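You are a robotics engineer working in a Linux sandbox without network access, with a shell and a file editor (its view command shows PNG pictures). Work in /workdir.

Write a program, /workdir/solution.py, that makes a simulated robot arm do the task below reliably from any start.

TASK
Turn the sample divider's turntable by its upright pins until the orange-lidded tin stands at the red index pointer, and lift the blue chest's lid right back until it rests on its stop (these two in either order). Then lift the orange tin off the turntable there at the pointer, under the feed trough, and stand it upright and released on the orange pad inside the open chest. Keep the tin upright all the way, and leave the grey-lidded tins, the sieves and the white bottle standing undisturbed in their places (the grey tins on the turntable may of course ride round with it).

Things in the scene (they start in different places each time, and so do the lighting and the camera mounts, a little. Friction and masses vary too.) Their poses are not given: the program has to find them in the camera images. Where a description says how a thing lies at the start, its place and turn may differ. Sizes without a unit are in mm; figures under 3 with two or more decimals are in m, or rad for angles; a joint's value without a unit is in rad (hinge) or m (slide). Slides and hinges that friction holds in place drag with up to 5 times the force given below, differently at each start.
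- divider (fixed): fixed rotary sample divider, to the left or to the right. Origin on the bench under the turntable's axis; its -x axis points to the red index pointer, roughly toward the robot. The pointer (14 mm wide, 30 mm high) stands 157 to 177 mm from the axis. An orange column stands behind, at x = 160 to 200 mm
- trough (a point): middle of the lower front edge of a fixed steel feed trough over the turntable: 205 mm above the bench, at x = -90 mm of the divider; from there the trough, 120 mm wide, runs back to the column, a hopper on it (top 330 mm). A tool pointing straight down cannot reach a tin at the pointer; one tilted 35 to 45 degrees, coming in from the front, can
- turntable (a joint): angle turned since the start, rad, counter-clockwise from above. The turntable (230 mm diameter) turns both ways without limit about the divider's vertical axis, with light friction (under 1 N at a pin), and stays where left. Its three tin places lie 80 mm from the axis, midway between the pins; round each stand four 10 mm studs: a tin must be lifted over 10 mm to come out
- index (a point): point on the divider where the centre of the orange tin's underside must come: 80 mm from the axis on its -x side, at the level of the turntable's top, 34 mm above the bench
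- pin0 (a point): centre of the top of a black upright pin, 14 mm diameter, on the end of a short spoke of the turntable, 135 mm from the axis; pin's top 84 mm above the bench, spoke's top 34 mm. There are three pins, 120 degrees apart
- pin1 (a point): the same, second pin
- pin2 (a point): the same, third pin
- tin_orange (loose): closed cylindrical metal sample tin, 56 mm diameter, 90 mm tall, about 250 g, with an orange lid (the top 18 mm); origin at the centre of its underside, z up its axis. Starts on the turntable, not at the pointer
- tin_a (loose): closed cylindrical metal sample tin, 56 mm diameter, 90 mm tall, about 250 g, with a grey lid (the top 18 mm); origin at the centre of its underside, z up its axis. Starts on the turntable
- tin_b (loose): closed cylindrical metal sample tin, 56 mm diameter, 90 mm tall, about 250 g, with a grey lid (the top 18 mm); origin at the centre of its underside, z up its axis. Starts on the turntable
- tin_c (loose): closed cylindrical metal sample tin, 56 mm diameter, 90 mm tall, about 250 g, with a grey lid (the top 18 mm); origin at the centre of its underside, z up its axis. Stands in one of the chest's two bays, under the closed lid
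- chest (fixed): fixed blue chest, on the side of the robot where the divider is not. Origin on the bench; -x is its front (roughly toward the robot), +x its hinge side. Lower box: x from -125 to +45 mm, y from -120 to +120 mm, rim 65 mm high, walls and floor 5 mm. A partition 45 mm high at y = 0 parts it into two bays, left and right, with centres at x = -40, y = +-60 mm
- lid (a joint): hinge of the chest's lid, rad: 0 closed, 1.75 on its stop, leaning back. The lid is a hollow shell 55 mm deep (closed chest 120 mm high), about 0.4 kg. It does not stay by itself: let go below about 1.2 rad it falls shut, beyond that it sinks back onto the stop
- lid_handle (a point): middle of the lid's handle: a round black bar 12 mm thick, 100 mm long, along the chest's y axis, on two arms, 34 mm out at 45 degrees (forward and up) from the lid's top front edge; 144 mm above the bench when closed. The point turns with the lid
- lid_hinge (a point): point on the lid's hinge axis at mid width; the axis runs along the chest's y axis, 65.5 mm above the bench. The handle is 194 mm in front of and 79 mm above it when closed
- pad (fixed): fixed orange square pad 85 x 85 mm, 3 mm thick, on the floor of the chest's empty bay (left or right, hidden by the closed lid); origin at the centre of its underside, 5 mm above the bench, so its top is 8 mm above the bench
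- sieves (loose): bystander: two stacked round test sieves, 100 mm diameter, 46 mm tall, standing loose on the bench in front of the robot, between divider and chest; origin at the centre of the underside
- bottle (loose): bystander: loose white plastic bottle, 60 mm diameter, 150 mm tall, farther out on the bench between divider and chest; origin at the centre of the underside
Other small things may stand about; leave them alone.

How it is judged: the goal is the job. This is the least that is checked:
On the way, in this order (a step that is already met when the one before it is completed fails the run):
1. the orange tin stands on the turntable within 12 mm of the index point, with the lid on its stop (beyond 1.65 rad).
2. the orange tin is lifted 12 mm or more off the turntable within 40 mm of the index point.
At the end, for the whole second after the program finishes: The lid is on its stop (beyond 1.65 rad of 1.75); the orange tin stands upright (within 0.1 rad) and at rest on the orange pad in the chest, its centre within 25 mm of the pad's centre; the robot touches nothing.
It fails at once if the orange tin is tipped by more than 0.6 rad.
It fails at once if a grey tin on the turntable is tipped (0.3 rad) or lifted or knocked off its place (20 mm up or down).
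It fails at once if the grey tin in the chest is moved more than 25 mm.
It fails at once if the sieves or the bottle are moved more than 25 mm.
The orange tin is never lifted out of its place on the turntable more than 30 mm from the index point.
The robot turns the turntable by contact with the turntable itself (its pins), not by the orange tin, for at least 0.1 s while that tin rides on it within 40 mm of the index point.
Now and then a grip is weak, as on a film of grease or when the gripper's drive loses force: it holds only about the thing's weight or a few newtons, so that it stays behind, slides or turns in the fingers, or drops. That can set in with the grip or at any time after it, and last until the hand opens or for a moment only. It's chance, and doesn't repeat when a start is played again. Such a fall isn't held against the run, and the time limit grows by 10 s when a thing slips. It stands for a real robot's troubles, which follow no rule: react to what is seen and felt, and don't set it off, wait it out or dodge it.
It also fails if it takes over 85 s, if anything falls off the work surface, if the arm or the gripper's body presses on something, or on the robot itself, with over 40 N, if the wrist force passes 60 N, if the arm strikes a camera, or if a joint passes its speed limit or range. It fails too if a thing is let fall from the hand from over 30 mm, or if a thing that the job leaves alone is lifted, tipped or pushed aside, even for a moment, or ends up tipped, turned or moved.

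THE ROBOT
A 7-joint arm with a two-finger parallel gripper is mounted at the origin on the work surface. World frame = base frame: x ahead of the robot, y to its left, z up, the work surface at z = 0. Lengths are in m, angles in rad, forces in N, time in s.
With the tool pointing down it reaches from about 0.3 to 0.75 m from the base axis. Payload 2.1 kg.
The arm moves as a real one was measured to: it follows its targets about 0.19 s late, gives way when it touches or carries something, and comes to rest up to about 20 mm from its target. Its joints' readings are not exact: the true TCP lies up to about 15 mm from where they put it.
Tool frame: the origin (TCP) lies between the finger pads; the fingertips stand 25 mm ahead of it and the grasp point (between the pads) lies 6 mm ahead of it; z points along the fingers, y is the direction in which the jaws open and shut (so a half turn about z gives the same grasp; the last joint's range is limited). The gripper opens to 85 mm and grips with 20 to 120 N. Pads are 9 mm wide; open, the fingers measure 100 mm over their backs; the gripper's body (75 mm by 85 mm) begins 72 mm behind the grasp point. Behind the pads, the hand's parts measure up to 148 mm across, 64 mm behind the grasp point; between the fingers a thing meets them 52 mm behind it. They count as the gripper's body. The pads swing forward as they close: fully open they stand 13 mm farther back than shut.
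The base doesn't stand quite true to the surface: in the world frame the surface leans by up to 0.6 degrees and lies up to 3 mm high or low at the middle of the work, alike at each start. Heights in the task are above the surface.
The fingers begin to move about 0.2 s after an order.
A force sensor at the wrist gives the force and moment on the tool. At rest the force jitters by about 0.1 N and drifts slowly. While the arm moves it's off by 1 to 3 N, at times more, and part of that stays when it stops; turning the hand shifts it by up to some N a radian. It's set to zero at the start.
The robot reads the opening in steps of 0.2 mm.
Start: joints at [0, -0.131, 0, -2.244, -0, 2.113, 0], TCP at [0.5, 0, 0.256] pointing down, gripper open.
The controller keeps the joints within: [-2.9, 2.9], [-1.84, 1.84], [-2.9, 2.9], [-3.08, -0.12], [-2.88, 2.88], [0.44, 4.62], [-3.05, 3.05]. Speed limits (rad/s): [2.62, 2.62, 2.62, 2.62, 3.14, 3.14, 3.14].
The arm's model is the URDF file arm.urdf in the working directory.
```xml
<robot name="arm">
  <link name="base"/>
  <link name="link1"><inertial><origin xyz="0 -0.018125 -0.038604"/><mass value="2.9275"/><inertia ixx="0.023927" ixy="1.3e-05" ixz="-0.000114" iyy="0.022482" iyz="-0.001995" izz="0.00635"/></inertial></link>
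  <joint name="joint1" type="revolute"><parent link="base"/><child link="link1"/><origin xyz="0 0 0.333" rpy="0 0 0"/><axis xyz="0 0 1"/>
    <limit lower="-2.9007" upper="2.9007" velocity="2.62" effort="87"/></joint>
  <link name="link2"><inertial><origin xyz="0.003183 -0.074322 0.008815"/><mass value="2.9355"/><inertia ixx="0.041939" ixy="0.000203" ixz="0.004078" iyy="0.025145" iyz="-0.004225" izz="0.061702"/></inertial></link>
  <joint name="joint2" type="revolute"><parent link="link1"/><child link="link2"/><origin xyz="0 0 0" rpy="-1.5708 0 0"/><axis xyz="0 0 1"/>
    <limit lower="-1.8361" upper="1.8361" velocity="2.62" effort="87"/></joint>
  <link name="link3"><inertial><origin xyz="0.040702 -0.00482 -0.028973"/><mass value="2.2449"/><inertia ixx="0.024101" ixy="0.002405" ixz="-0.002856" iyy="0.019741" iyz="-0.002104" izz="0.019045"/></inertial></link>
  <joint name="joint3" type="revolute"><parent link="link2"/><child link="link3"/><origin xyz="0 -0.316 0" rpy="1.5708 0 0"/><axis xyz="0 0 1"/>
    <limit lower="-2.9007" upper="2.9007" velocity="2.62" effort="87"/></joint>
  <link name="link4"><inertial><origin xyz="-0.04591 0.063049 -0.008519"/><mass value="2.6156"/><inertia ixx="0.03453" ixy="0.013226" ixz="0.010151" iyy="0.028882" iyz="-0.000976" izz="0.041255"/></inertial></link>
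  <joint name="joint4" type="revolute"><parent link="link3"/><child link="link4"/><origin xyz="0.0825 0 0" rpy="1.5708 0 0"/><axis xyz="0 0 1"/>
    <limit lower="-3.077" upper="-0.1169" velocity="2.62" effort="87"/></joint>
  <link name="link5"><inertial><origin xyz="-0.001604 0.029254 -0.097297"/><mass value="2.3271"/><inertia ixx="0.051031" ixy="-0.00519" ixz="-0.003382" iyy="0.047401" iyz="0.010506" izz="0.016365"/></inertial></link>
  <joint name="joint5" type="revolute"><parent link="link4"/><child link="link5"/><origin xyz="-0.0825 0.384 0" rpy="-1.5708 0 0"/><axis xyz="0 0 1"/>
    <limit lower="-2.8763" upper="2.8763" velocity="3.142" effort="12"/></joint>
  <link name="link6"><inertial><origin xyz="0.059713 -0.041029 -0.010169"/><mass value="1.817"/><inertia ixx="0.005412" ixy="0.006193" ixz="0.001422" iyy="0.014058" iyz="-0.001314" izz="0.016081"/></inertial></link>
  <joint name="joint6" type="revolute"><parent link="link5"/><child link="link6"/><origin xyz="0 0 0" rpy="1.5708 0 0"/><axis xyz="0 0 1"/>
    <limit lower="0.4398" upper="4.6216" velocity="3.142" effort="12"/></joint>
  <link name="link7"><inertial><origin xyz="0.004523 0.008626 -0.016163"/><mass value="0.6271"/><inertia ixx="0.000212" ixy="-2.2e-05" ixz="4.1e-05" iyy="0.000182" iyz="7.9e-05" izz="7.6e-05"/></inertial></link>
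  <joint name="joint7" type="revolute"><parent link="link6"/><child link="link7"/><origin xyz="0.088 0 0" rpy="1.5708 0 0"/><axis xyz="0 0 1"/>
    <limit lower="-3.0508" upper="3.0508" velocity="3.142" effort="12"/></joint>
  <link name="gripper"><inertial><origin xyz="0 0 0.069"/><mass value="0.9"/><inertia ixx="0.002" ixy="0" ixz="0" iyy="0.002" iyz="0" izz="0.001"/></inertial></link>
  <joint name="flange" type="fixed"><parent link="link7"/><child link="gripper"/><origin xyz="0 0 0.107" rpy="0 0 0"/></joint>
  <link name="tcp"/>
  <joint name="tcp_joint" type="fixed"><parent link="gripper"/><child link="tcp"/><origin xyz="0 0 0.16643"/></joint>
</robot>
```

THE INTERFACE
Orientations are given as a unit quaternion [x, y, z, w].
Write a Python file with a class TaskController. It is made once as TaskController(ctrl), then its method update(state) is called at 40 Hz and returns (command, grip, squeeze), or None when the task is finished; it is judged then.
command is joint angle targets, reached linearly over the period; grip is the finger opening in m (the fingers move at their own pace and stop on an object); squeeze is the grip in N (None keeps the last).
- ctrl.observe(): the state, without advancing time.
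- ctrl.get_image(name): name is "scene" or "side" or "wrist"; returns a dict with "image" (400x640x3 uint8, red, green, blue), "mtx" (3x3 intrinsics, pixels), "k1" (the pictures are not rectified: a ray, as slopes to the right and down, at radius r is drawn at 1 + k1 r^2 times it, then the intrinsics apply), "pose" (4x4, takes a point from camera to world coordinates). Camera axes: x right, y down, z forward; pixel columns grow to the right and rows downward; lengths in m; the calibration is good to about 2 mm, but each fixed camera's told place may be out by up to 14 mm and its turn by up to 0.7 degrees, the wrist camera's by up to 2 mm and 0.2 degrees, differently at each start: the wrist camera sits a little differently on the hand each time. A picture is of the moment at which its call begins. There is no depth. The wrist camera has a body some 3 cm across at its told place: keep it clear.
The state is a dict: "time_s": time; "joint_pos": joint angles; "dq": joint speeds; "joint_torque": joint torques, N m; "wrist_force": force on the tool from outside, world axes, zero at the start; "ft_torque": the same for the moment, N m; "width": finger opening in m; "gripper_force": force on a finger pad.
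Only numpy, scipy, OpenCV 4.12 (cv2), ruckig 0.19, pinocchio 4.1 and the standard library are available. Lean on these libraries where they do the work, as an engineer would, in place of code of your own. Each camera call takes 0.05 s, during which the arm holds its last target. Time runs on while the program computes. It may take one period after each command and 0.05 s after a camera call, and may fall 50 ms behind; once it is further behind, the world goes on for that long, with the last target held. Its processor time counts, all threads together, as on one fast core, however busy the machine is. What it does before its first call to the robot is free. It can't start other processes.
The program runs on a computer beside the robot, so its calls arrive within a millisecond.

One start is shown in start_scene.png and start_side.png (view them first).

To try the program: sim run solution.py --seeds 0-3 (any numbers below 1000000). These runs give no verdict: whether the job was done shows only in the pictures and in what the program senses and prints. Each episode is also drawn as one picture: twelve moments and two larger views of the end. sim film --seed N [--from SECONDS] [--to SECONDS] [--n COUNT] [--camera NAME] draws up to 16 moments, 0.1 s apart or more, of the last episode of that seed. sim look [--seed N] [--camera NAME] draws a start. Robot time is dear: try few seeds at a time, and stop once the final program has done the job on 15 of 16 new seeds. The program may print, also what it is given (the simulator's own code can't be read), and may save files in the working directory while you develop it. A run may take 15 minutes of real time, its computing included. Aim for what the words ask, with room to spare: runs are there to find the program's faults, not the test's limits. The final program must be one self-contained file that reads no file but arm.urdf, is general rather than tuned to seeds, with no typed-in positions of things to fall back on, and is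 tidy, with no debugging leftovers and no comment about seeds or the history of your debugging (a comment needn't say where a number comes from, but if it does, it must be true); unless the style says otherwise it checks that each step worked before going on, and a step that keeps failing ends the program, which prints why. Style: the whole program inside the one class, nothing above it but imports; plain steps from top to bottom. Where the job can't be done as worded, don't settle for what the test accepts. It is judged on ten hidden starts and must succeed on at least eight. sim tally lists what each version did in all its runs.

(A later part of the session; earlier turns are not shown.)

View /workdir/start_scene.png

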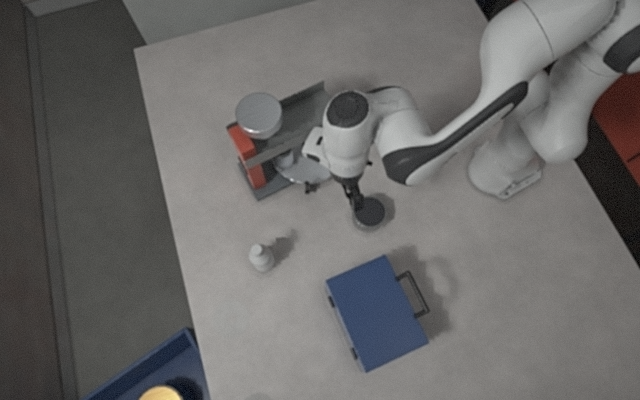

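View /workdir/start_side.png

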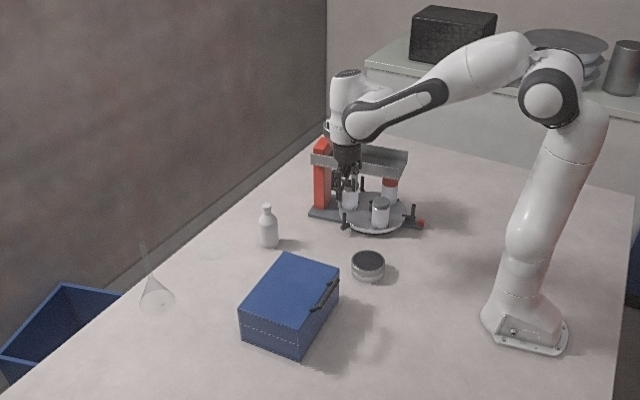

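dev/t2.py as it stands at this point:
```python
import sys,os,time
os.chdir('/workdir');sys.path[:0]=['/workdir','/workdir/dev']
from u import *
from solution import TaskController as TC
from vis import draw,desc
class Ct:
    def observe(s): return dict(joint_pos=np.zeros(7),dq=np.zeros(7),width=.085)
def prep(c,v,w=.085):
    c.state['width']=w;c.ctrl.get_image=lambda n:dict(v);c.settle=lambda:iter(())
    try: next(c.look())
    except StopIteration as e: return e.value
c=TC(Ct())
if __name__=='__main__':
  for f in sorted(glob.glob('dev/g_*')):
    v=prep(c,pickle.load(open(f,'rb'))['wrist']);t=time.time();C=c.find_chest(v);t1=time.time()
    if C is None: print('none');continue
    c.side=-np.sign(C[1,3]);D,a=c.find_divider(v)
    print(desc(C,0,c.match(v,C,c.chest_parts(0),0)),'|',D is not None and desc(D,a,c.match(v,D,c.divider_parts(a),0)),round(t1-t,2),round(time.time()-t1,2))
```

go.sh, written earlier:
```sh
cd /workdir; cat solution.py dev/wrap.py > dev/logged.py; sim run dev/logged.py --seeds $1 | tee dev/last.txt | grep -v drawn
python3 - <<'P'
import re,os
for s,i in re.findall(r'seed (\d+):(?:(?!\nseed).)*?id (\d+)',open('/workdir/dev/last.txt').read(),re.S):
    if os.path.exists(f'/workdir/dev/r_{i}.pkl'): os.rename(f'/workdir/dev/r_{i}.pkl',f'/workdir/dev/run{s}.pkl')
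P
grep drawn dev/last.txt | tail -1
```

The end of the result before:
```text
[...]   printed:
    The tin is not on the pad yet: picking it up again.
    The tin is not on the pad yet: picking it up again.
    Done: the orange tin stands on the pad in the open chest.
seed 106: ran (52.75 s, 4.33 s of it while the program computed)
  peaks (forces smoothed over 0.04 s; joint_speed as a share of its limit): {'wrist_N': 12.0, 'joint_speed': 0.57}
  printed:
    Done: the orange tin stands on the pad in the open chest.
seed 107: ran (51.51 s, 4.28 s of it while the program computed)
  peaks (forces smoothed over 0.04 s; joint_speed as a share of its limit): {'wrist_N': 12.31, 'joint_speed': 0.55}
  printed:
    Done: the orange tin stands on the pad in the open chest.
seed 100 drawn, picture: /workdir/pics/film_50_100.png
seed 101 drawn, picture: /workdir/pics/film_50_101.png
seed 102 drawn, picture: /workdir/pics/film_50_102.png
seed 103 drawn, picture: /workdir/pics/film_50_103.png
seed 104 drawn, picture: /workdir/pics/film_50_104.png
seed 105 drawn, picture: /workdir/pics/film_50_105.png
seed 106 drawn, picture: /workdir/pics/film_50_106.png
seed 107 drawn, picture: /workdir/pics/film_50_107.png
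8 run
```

```bash
cd /workdir; sim film --seed 105 --from 38 --to 68 --n 16 --camera wrist; cp $(ls -t pics/part_*_105.png | head -1) dev/m2.png; bash dev/go.sh 105
```

View /workdir/dev/m2.png

```text
picture: /workdir/pics/part_2_105.png
seed 105: ran (58.46 s, 3.91 s of it while the program computed)
  peaks (forces smoothed over 0.04 s; joint_speed as a share of its limit): {'wrist_N': 13.29, 'joint_speed': 0.64}
  printed:
    id 1799220178236597649
    7.2 div [501.413 222.887   0.906] moved 36 yaw -0.00 ang 0.789
    18.3 div [499.465 221.33   -0.468] moved 3 yaw -0.00 ang -0.009
    39.2 pad [ 552.553 -301.365   18.306]
    43.1 div [510.756 223.541  10.093] moved 16 yaw -0.01 ang -0.006
    46.1 tin [431.419 225.573  38.645] rel [ -1.54    1.33  -58.057] 0.68 gf 74
    47.3 tin [431.109 225.893  57.793] rel [ -1.379   1.545 -58.167] 0.76 gf 73
    52.0 tin [ 553.305 -297.872  139.121] rel [  0.145   2.367 -58.703] 0.90 gf 73
    56.7 tin [ 553.861 -300.57    14.154] rel [   0.241    4.167 -155.823] 0.82 gf 0
    56.7 pad [ 550.627 -301.198   17.335]
    Done: the orange tin stands on the pad in the open chest.
1 run
seed 105 drawn, picture: /workdir/pics/film_51_105.png
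```

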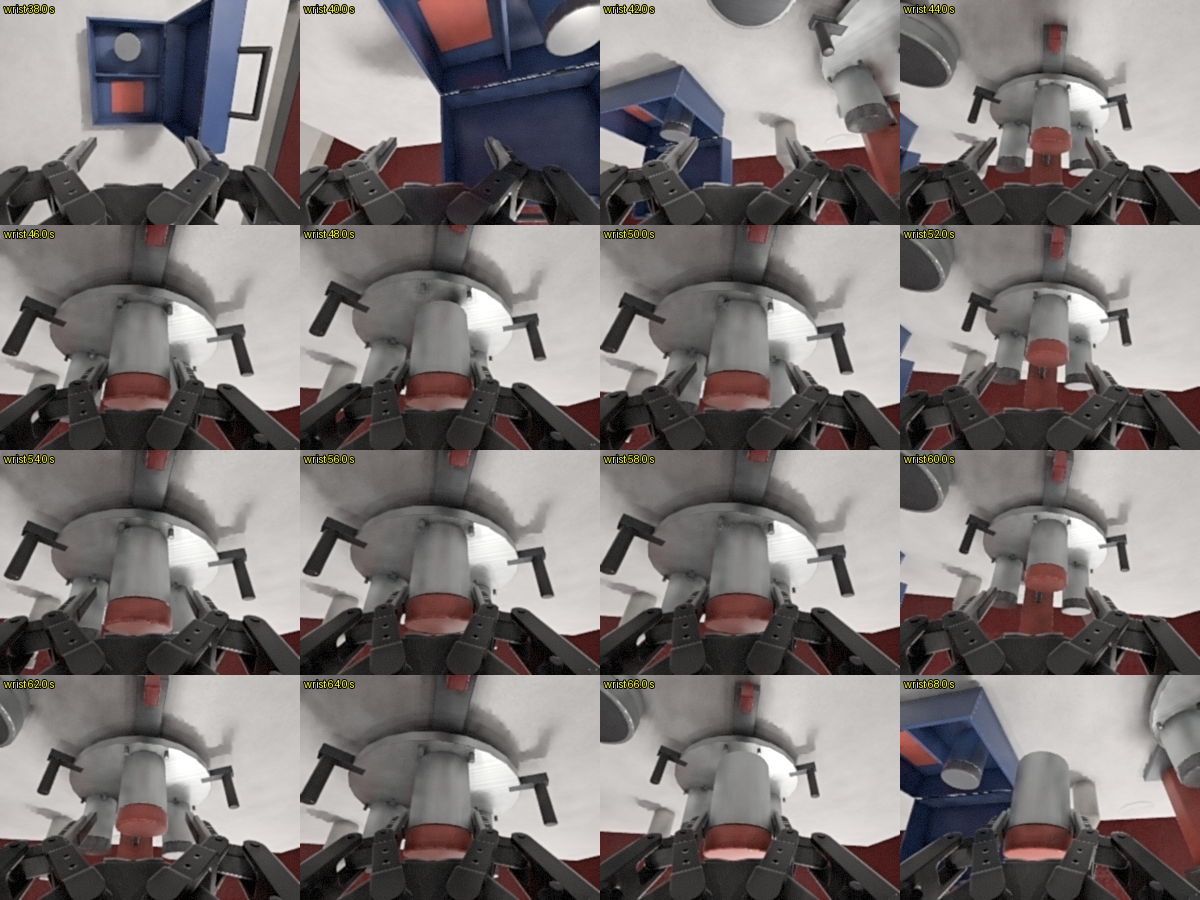

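```bash
cd /workdir; cat > dev/t6.py <<'E'
from t2 import *
from multiprocessing import Pool
def one(f):
    V,L=pickle.load(open(f,'rb'));r=np.random.default_rng(0);out=[]
    for w in [w for w in V if .05<w['width']<.058][:2]:
        R=[]
        for k in range(8):
            im=np.clip(w['image']+cv2.GaussianBlur(r.normal(0,4,w['image'].shape),(0,0),.7),0,255).astype('u1');T=w['pose'].copy();T[:3,3]+=r.normal(0,.0007,3)
            c.state['joint_pos']=w['q'];c.state['width']=w['width'];c.ctrl.get_image=lambda n:dict(w,image=im,pose=T);c.settle=lambda:iter(())
            try: next(c.tin_in_hand())
            except StopIteration as e: R.append(e.value-(T-w['pose'])[:3,3])
        out.append(np.array(R)*1000)
    d=out[0]-out[1]
    return '%s z before %s after %s  max diff %.1f  z %.1f'%(f[4:-4],np.percentile(out[0][:,2],[0,100]).round(1),np.percentile(out[1][:,2],[0,100]).round(1),np.linalg.norm(d,axis=1).max(),abs(d[:,2]).max())
print(*Pool(4).map(one,[f'dev/run{i}.pkl' for i in (2,3,4,5,6,7,8,9,10,11,12,13,15,105)]),sep='\n')
E
OMP_NUM_THREADS=1 python3 dev/t6.py
```

```text
run2 z before [-58.9 -58.3] after [-59.1 -58.5]  max diff 0.9  z 0.5
run3 z before [-57.6 -56.6] after [-57.4 -56.3]  max diff 1.4  z 0.9
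run4 z before [-58.6 -58.1] after [-58.5 -58.2]  max diff 1.1  z 0.4
run5 z before [-56.6 -56.3] after [-57.  -56.1]  max diff 1.1  z 0.6
run6 z before [-59.3 -58.7] after [-59.3 -57.6]  max diff 2.3  z 1.4
run7 z before [-57.8 -57.1] after [-58.9 -57.2]  max diff 2.3  z 1.6
run8 z before [-58.9 -58.3] after [-59.  -58.2]  max diff 1.1  z 0.7
run9 z before [-57.6 -55.8] after [-57.3 -55.6]  max diff 2.0  z 1.3
run10 z before [-58.7 -57. ] after [-58.7 -58.3]  max diff 1.4  z 1.4
run11 z before [-58.1 -57.6] after [-58.4 -57.6]  max diff 1.1  z 0.7
run12 z before [-57.9 -57.4] after [-77.1 -76.9]  max diff 19.6  z 19.6
run13 z before [-56.9 -56.6] after [-56.7 -56.6]  max diff 1.0  z 0.3
run15 z before [-59.3 -58.6] after [-59.1 -59. ]  max diff 0.9  z 0.4
run105 z before [-58.3 -57.8] after [-58.4 -57.9]  max diff 0.6  z 0.6
```

```bash
cd /workdir; sim run solution.py --seeds 108-115; python3 - <<'E'
import cv2,glob,numpy as np
I=[]
for s in range(100,116):
    f=sorted(glob.glob(f'pics/film_*_{s}.png'))[0];im=cv2.resize(cv2.imread(f)[675:],None,fx=.55,fy=.55,interpolation=cv2.INTER_AREA);cv2.putText(im,str(s),(5,40),0,.8,(0,255,255),2);I.append(im)
I+=[I[0]*0]*2
cv2.imwrite('dev/m.png',np.vstack([np.hstack(I[i:i+3]) for i in range(0,18,3)]))
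E
```

View /workdir/dev/m.png

```text
seed 108: ran (60.06 s, 4.33 s of it while the program computed)
  peaks (forces smoothed over 0.04 s; joint_speed as a share of its limit): {'wrist_N': 12.26, 'joint_speed': 0.64}
  printed:
    Done: the orange tin stands on the pad in the open chest.
seed 109: ran (59.13 s, 4.22 s of it while the program computed)
  peaks (forces smoothed over 0.04 s; joint_speed as a share of its limit): {'wrist_N': 9.12, 'joint_speed': 0.6}
  printed:
    Done: the orange tin stands on the pad in the open chest.
seed 110: ran (49.98 s, 4.0 s of it while the program computed)
  peaks (forces smoothed over 0.04 s; joint_speed as a share of its limit): {'wrist_N': 12.07, 'joint_speed': 0.65}
  printed:
    Done: the orange tin stands on the pad in the open chest.
seed 111: ran (51.31 s, 3.78 s of it while the program computed)
  peaks (forces smoothed over 0.04 s; joint_speed as a share of its limit): {'wrist_N': 10.65, 'joint_speed': 0.65}
  printed:
    Done: the orange tin stands on the pad in the open chest.
seed 112: ran (50.78 s, 4.67 s of it while the program computed)
  peaks (forces smoothed over 0.04 s; joint_speed as a share of its limit): {'wrist_N': 13.12, 'joint_speed': 0.62}
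  printed:
    Done: the orange tin stands on the pad in the open chest.
seed 113: ran (57.99 s, 4.37 s of it while the program computed)
  peaks (forces smoothed over 0.04 s; joint_speed as a share of its limit): {'wrist_N': 14.2, 'joint_speed': 0.64}
  printed:
    Done: the orange tin stands on the pad in the open chest.
seed 114: ran (51.58 s, 4.15 s of it while the program computed)
  peaks (forces smoothed over 0.04 s; joint_speed as a share of its limit): {'wrist_N': 10.64, 'joint_speed': 0.64}
  printed:
    Done: the orange tin stands on the pad in the open chest.
seed 115: ran (56.87 s, 4.74 s of it while the program computed)
  peaks (forces smoothed over 0.04 s; joint_speed as a share of its limit): {'wrist_N': 11.43, 'joint_speed': 0.61}
  printed:
    Done: the orange tin stands on the pad in the open chest.
seed 108 drawn, picture: /workdir/pics/film_59_108.png
seed 109 drawn, picture: /workdir/pics/film_59_109.png
seed 110 drawn, picture: /workdir/pics/film_59_110.png
seed 111 drawn, picture: /workdir/pics/film_59_111.png
seed 112 drawn, picture: /workdir/pics/film_59_112.png
seed 113 drawn, picture: /workdir/pics/film_59_113.png
seed 114 drawn, picture: /workdir/pics/film_59_114.png
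seed 115 drawn, picture: /workdir/pics/film_59_115.png
8 run
```

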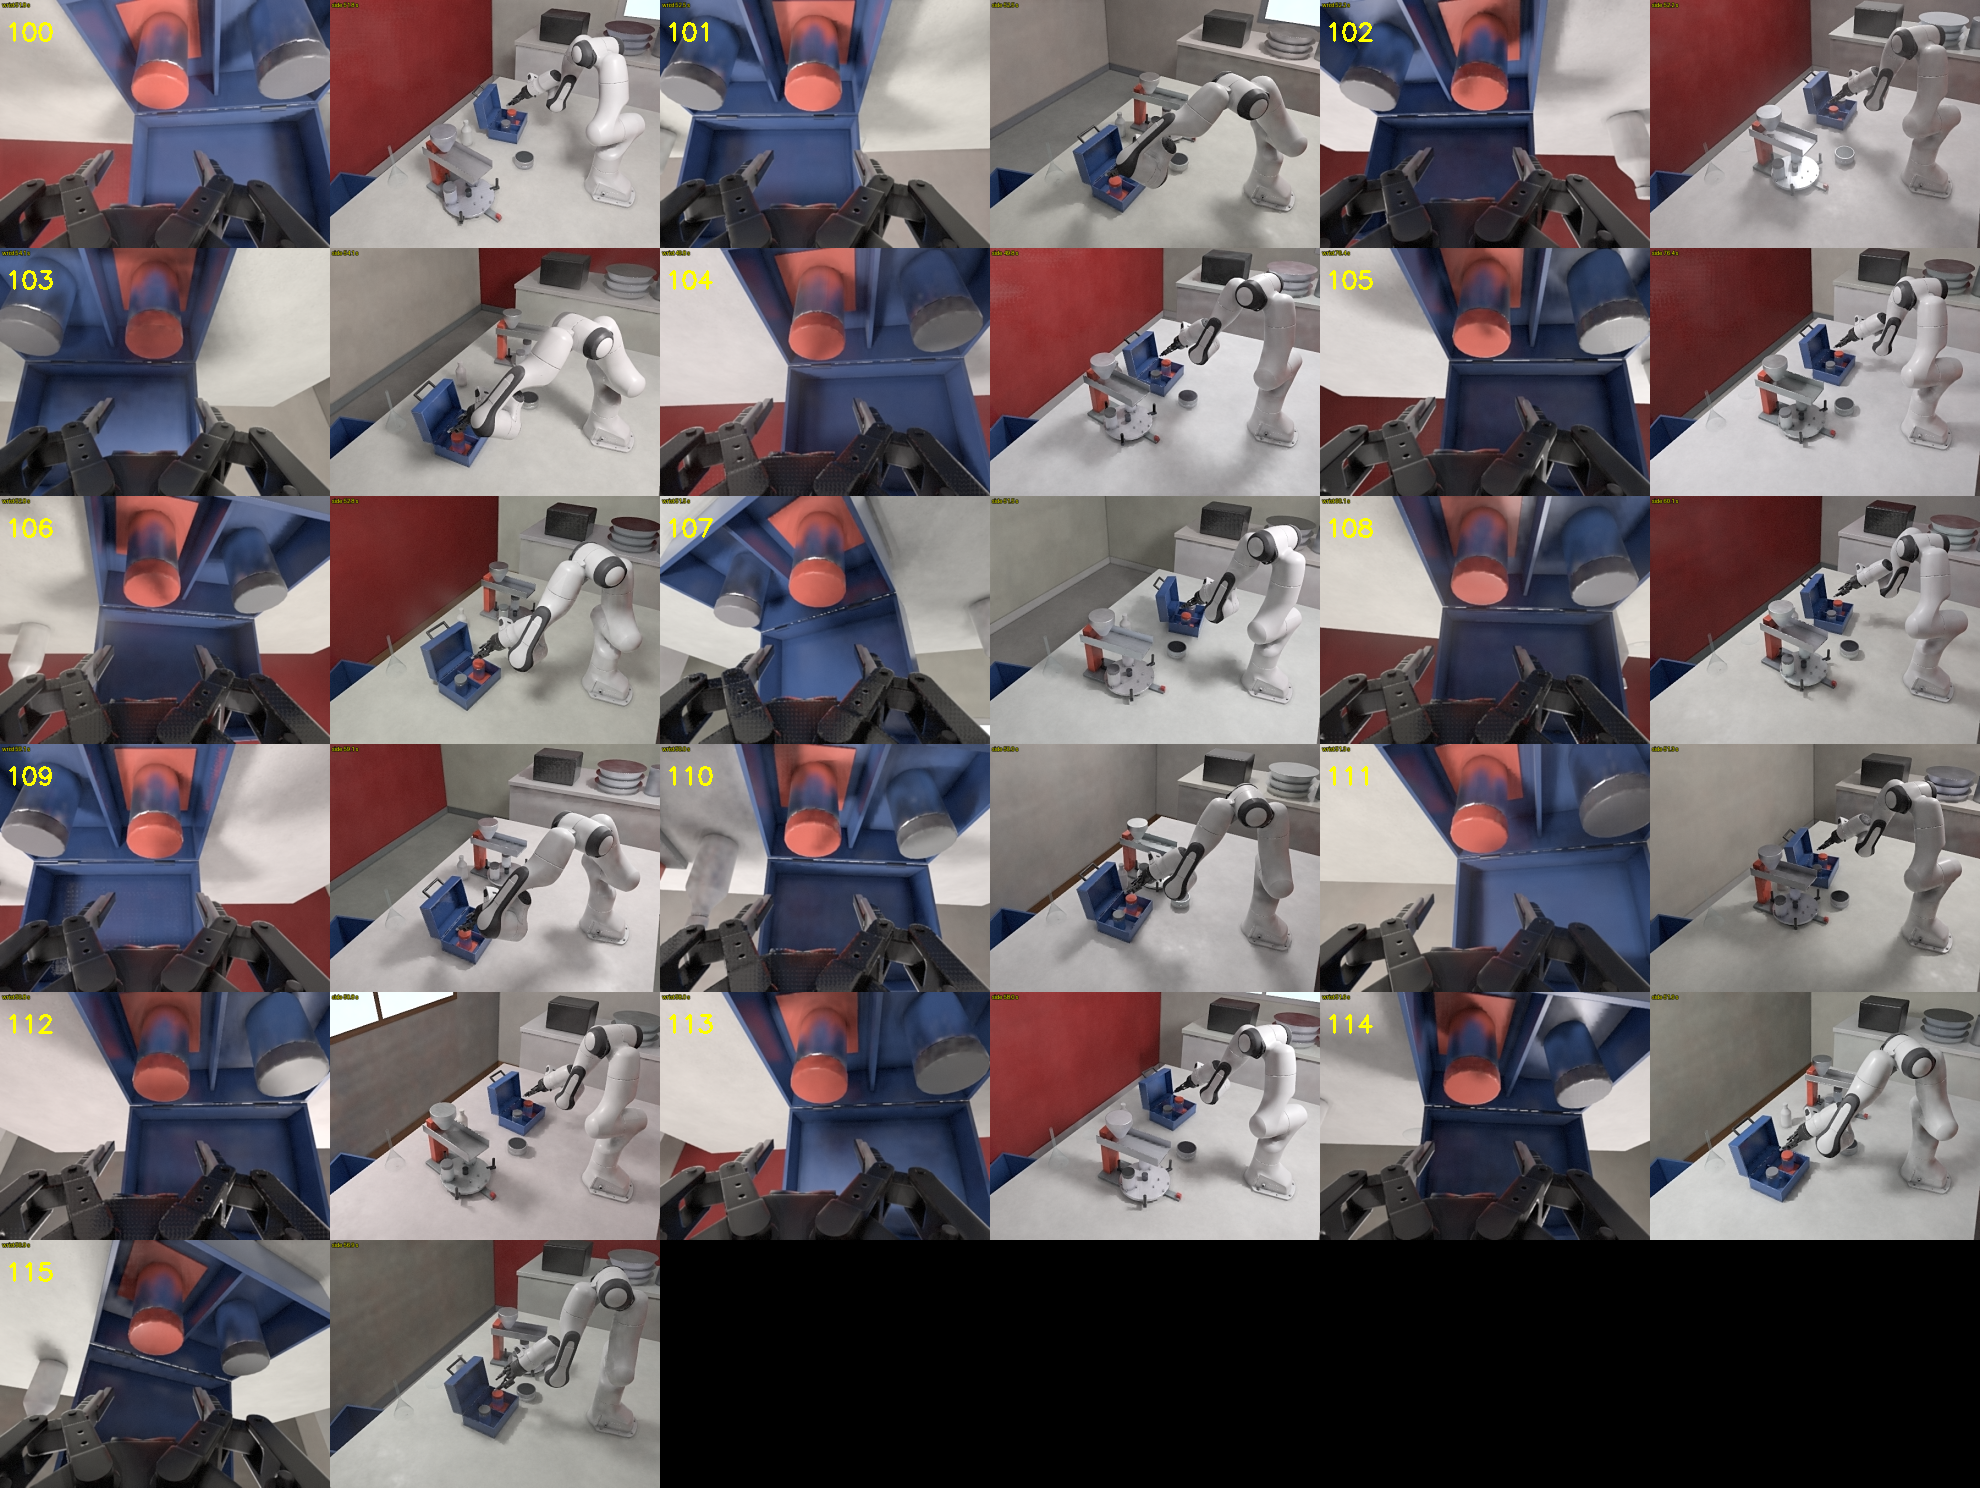

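```bash
cd /workdir; sim tally; echo; ls -l --time-style=full-iso solution.py pics/film_50_100.png; python3 -c "
import ast;t=ast.parse(open('solution.py').read());print([type(n).__name__ for n in t.body])"; grep -n -i -E "seed|debug|pickle|open\(|print\(" solution.py; wc -l solution.py; python3 - <<'E'
import cv2,glob,numpy as np
I=[]
for s in range(100,116):
    im=cv2.imread(sorted(glob.glob(f'pics/film_*_{s}.png'))[0]);a,b=im[:225,:300],im[450:675,900:]
    p=np.hstack([a,cv2.addWeighted(a,.5,b,.5,0)]);cv2.putText(p,str(s),(5,40),0,.7,(0,255,255),2);I.append(p)
I+=[I[0]*0]*2
cv2.imwrite('dev/m.png',np.vstack([np.hstack(I[i:i+3]) for i in range(0,18,3)]))
E
```

View /workdir/dev/m.png

```text
versions 1-5: 20 runs
version 6, dev/logged.py: 6 runs, on seeds 2-7; peak wrist force 14 N, highest fall 0 mm, largest shift of a thing to be left alone 0 mm
version 7, dev/logged.py: 8 runs, on seeds 8-15; peak wrist force 13 N, highest fall 0 mm, largest shift of a thing to be left alone 0 mm
version 8, dev/inj_drop70.py: 1 runs, on seeds 2; peak wrist force 13 N, highest fall 43 mm, largest shift of a thing to be left alone 0 mm
version 9, dev/inj_wrong.py: 1 runs, on seeds 9; peak wrist force 10 N, highest fall 0 mm, largest shift of a thing to be left alone 0 mm
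version 10, dev/inj_drop62.py: 1 runs, on seeds 9; peak wrist force 10 N, highest fall 102 mm, largest shift of a thing to be left alone 0 mm
version 11, dev/inj_drop50.py: 1 runs, on seeds 13; peak wrist force 11 N, highest fall 94 mm, largest shift of a thing to be left alone 0 mm
version 12, dev/inj_lid.py: 1 runs, on seeds 3; peak wrist force 13 N, highest fall 0 mm, largest shift of a thing to be left alone 0 mm
version 13, dev/inj_bench.py: 1 runs, on seeds 9; peak wrist force 10 N, highest fall 0 mm, largest shift of a thing to be left alone 0 mm
version 14, dev/inj_off.py: 1 runs, on seeds 4; peak wrist force 14 N, highest fall 0 mm, largest shift of a thing to be left alone 0 mm
version 15, dev/inj_lid.py: 1 runs, on seeds 3; peak wrist force 13 N, highest fall 0 mm, largest shift of a thing to be left alone 0 mm
version 16, solution.py as it stands: 16 runs, on seeds 100-115; peak wrist force 14 N, highest fall 0 mm, largest shift of a thing to be left alone 0 mm
version 17, dev/logged.py: 1 runs, on seeds 105; peak wrist force 13 N, highest fall 0 mm, largest shift of a thing to be left alone 0 mm

-rw-r--r-- 1 agent agent 1811579 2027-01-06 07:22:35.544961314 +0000 pics/film_50_100.png
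-rw-r--r-- 1 agent agent   47636 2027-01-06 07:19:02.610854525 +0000 solution.py
['ImportFrom', 'Import', 'Import', 'Import', 'Import', 'ImportFrom', 'ImportFrom', 'ClassDef']
74:            print(f"Stopped at {state['time_s']:.1f} s: {problem}")
85:        print("Done: the orange tin stands on the pad in the open chest.")
204:            print("The tin is not on the pad yet: picking it up again.")
877 solution.py
```

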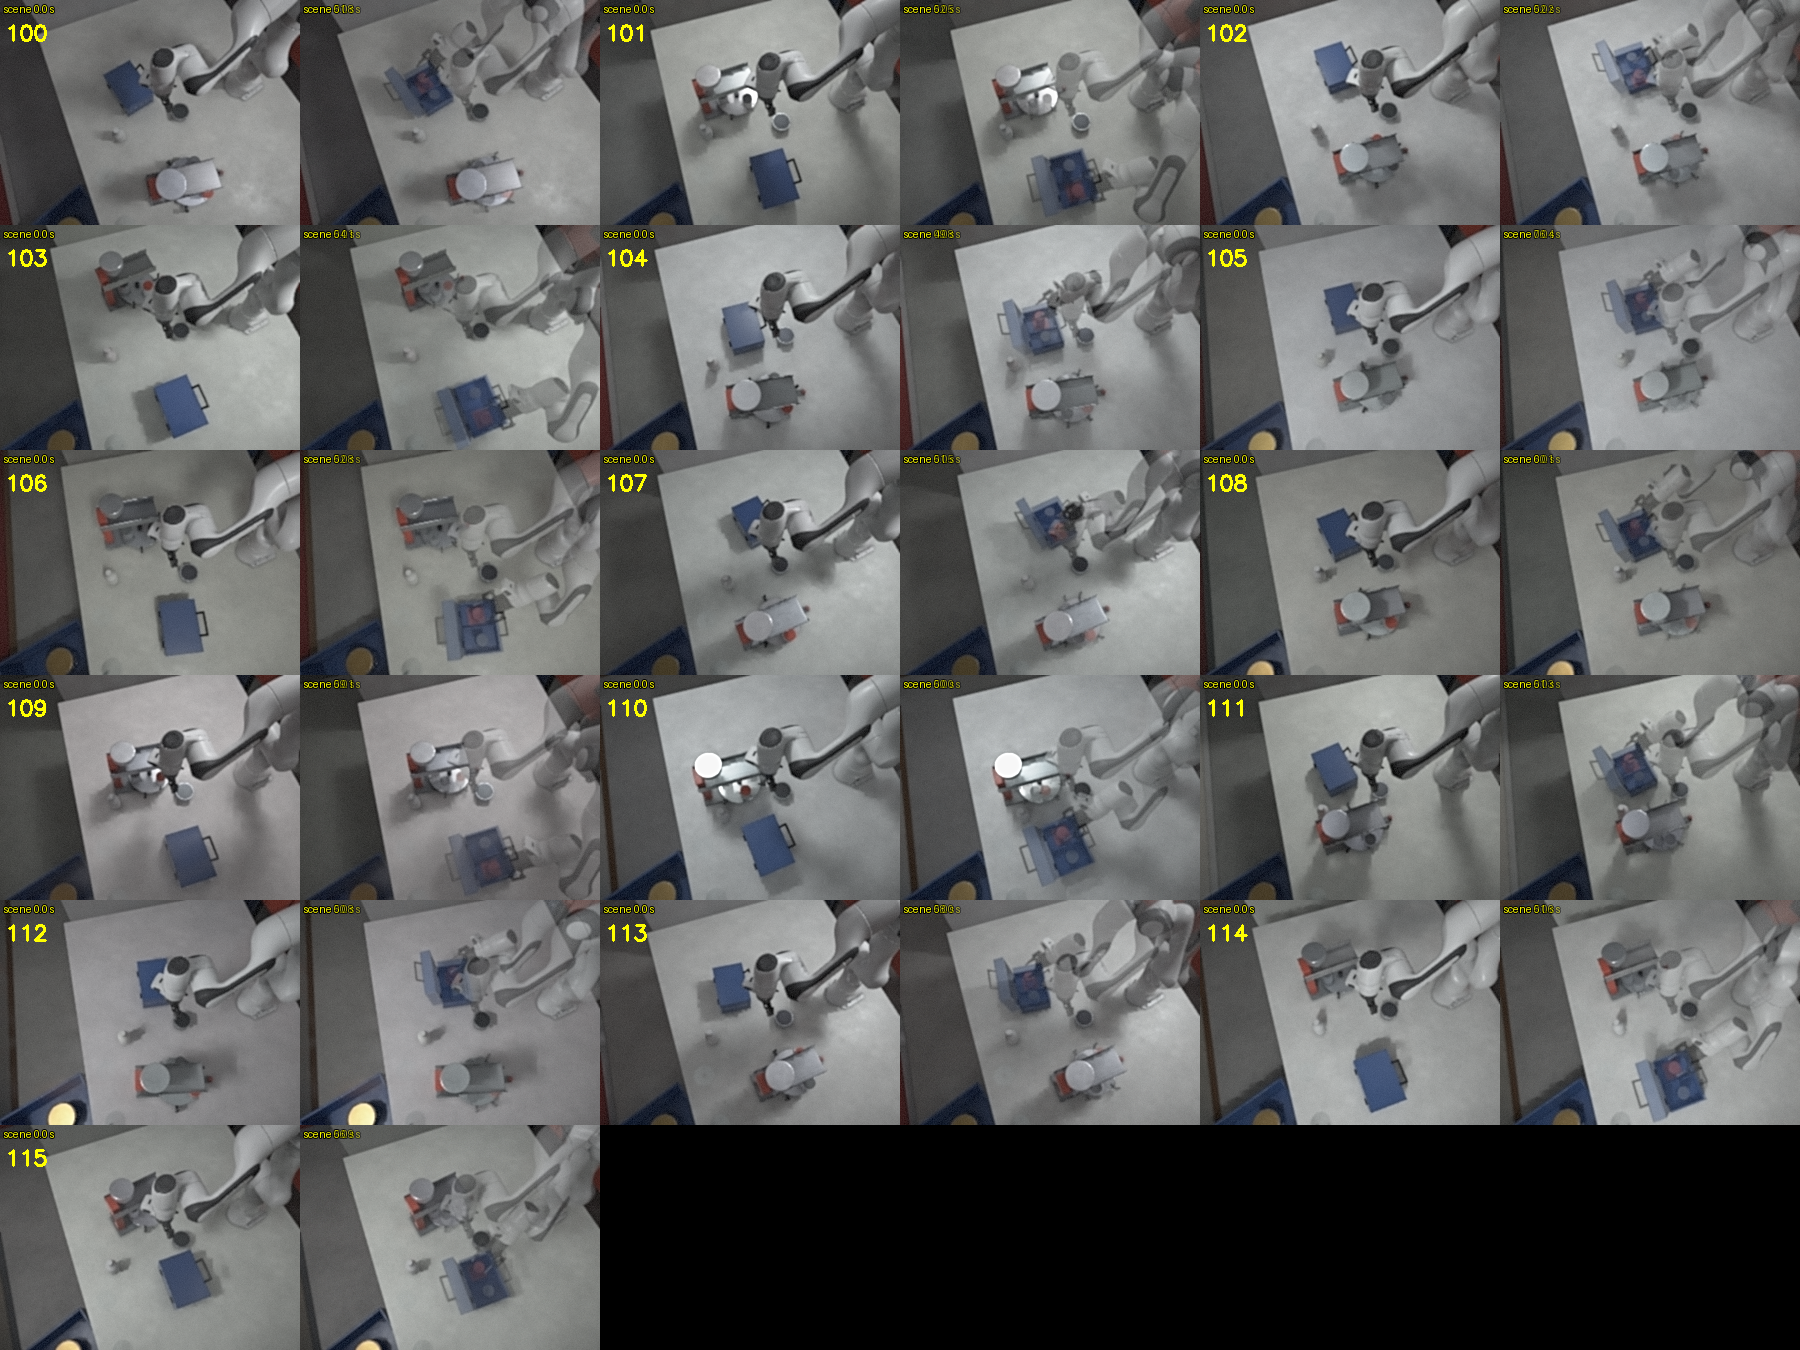

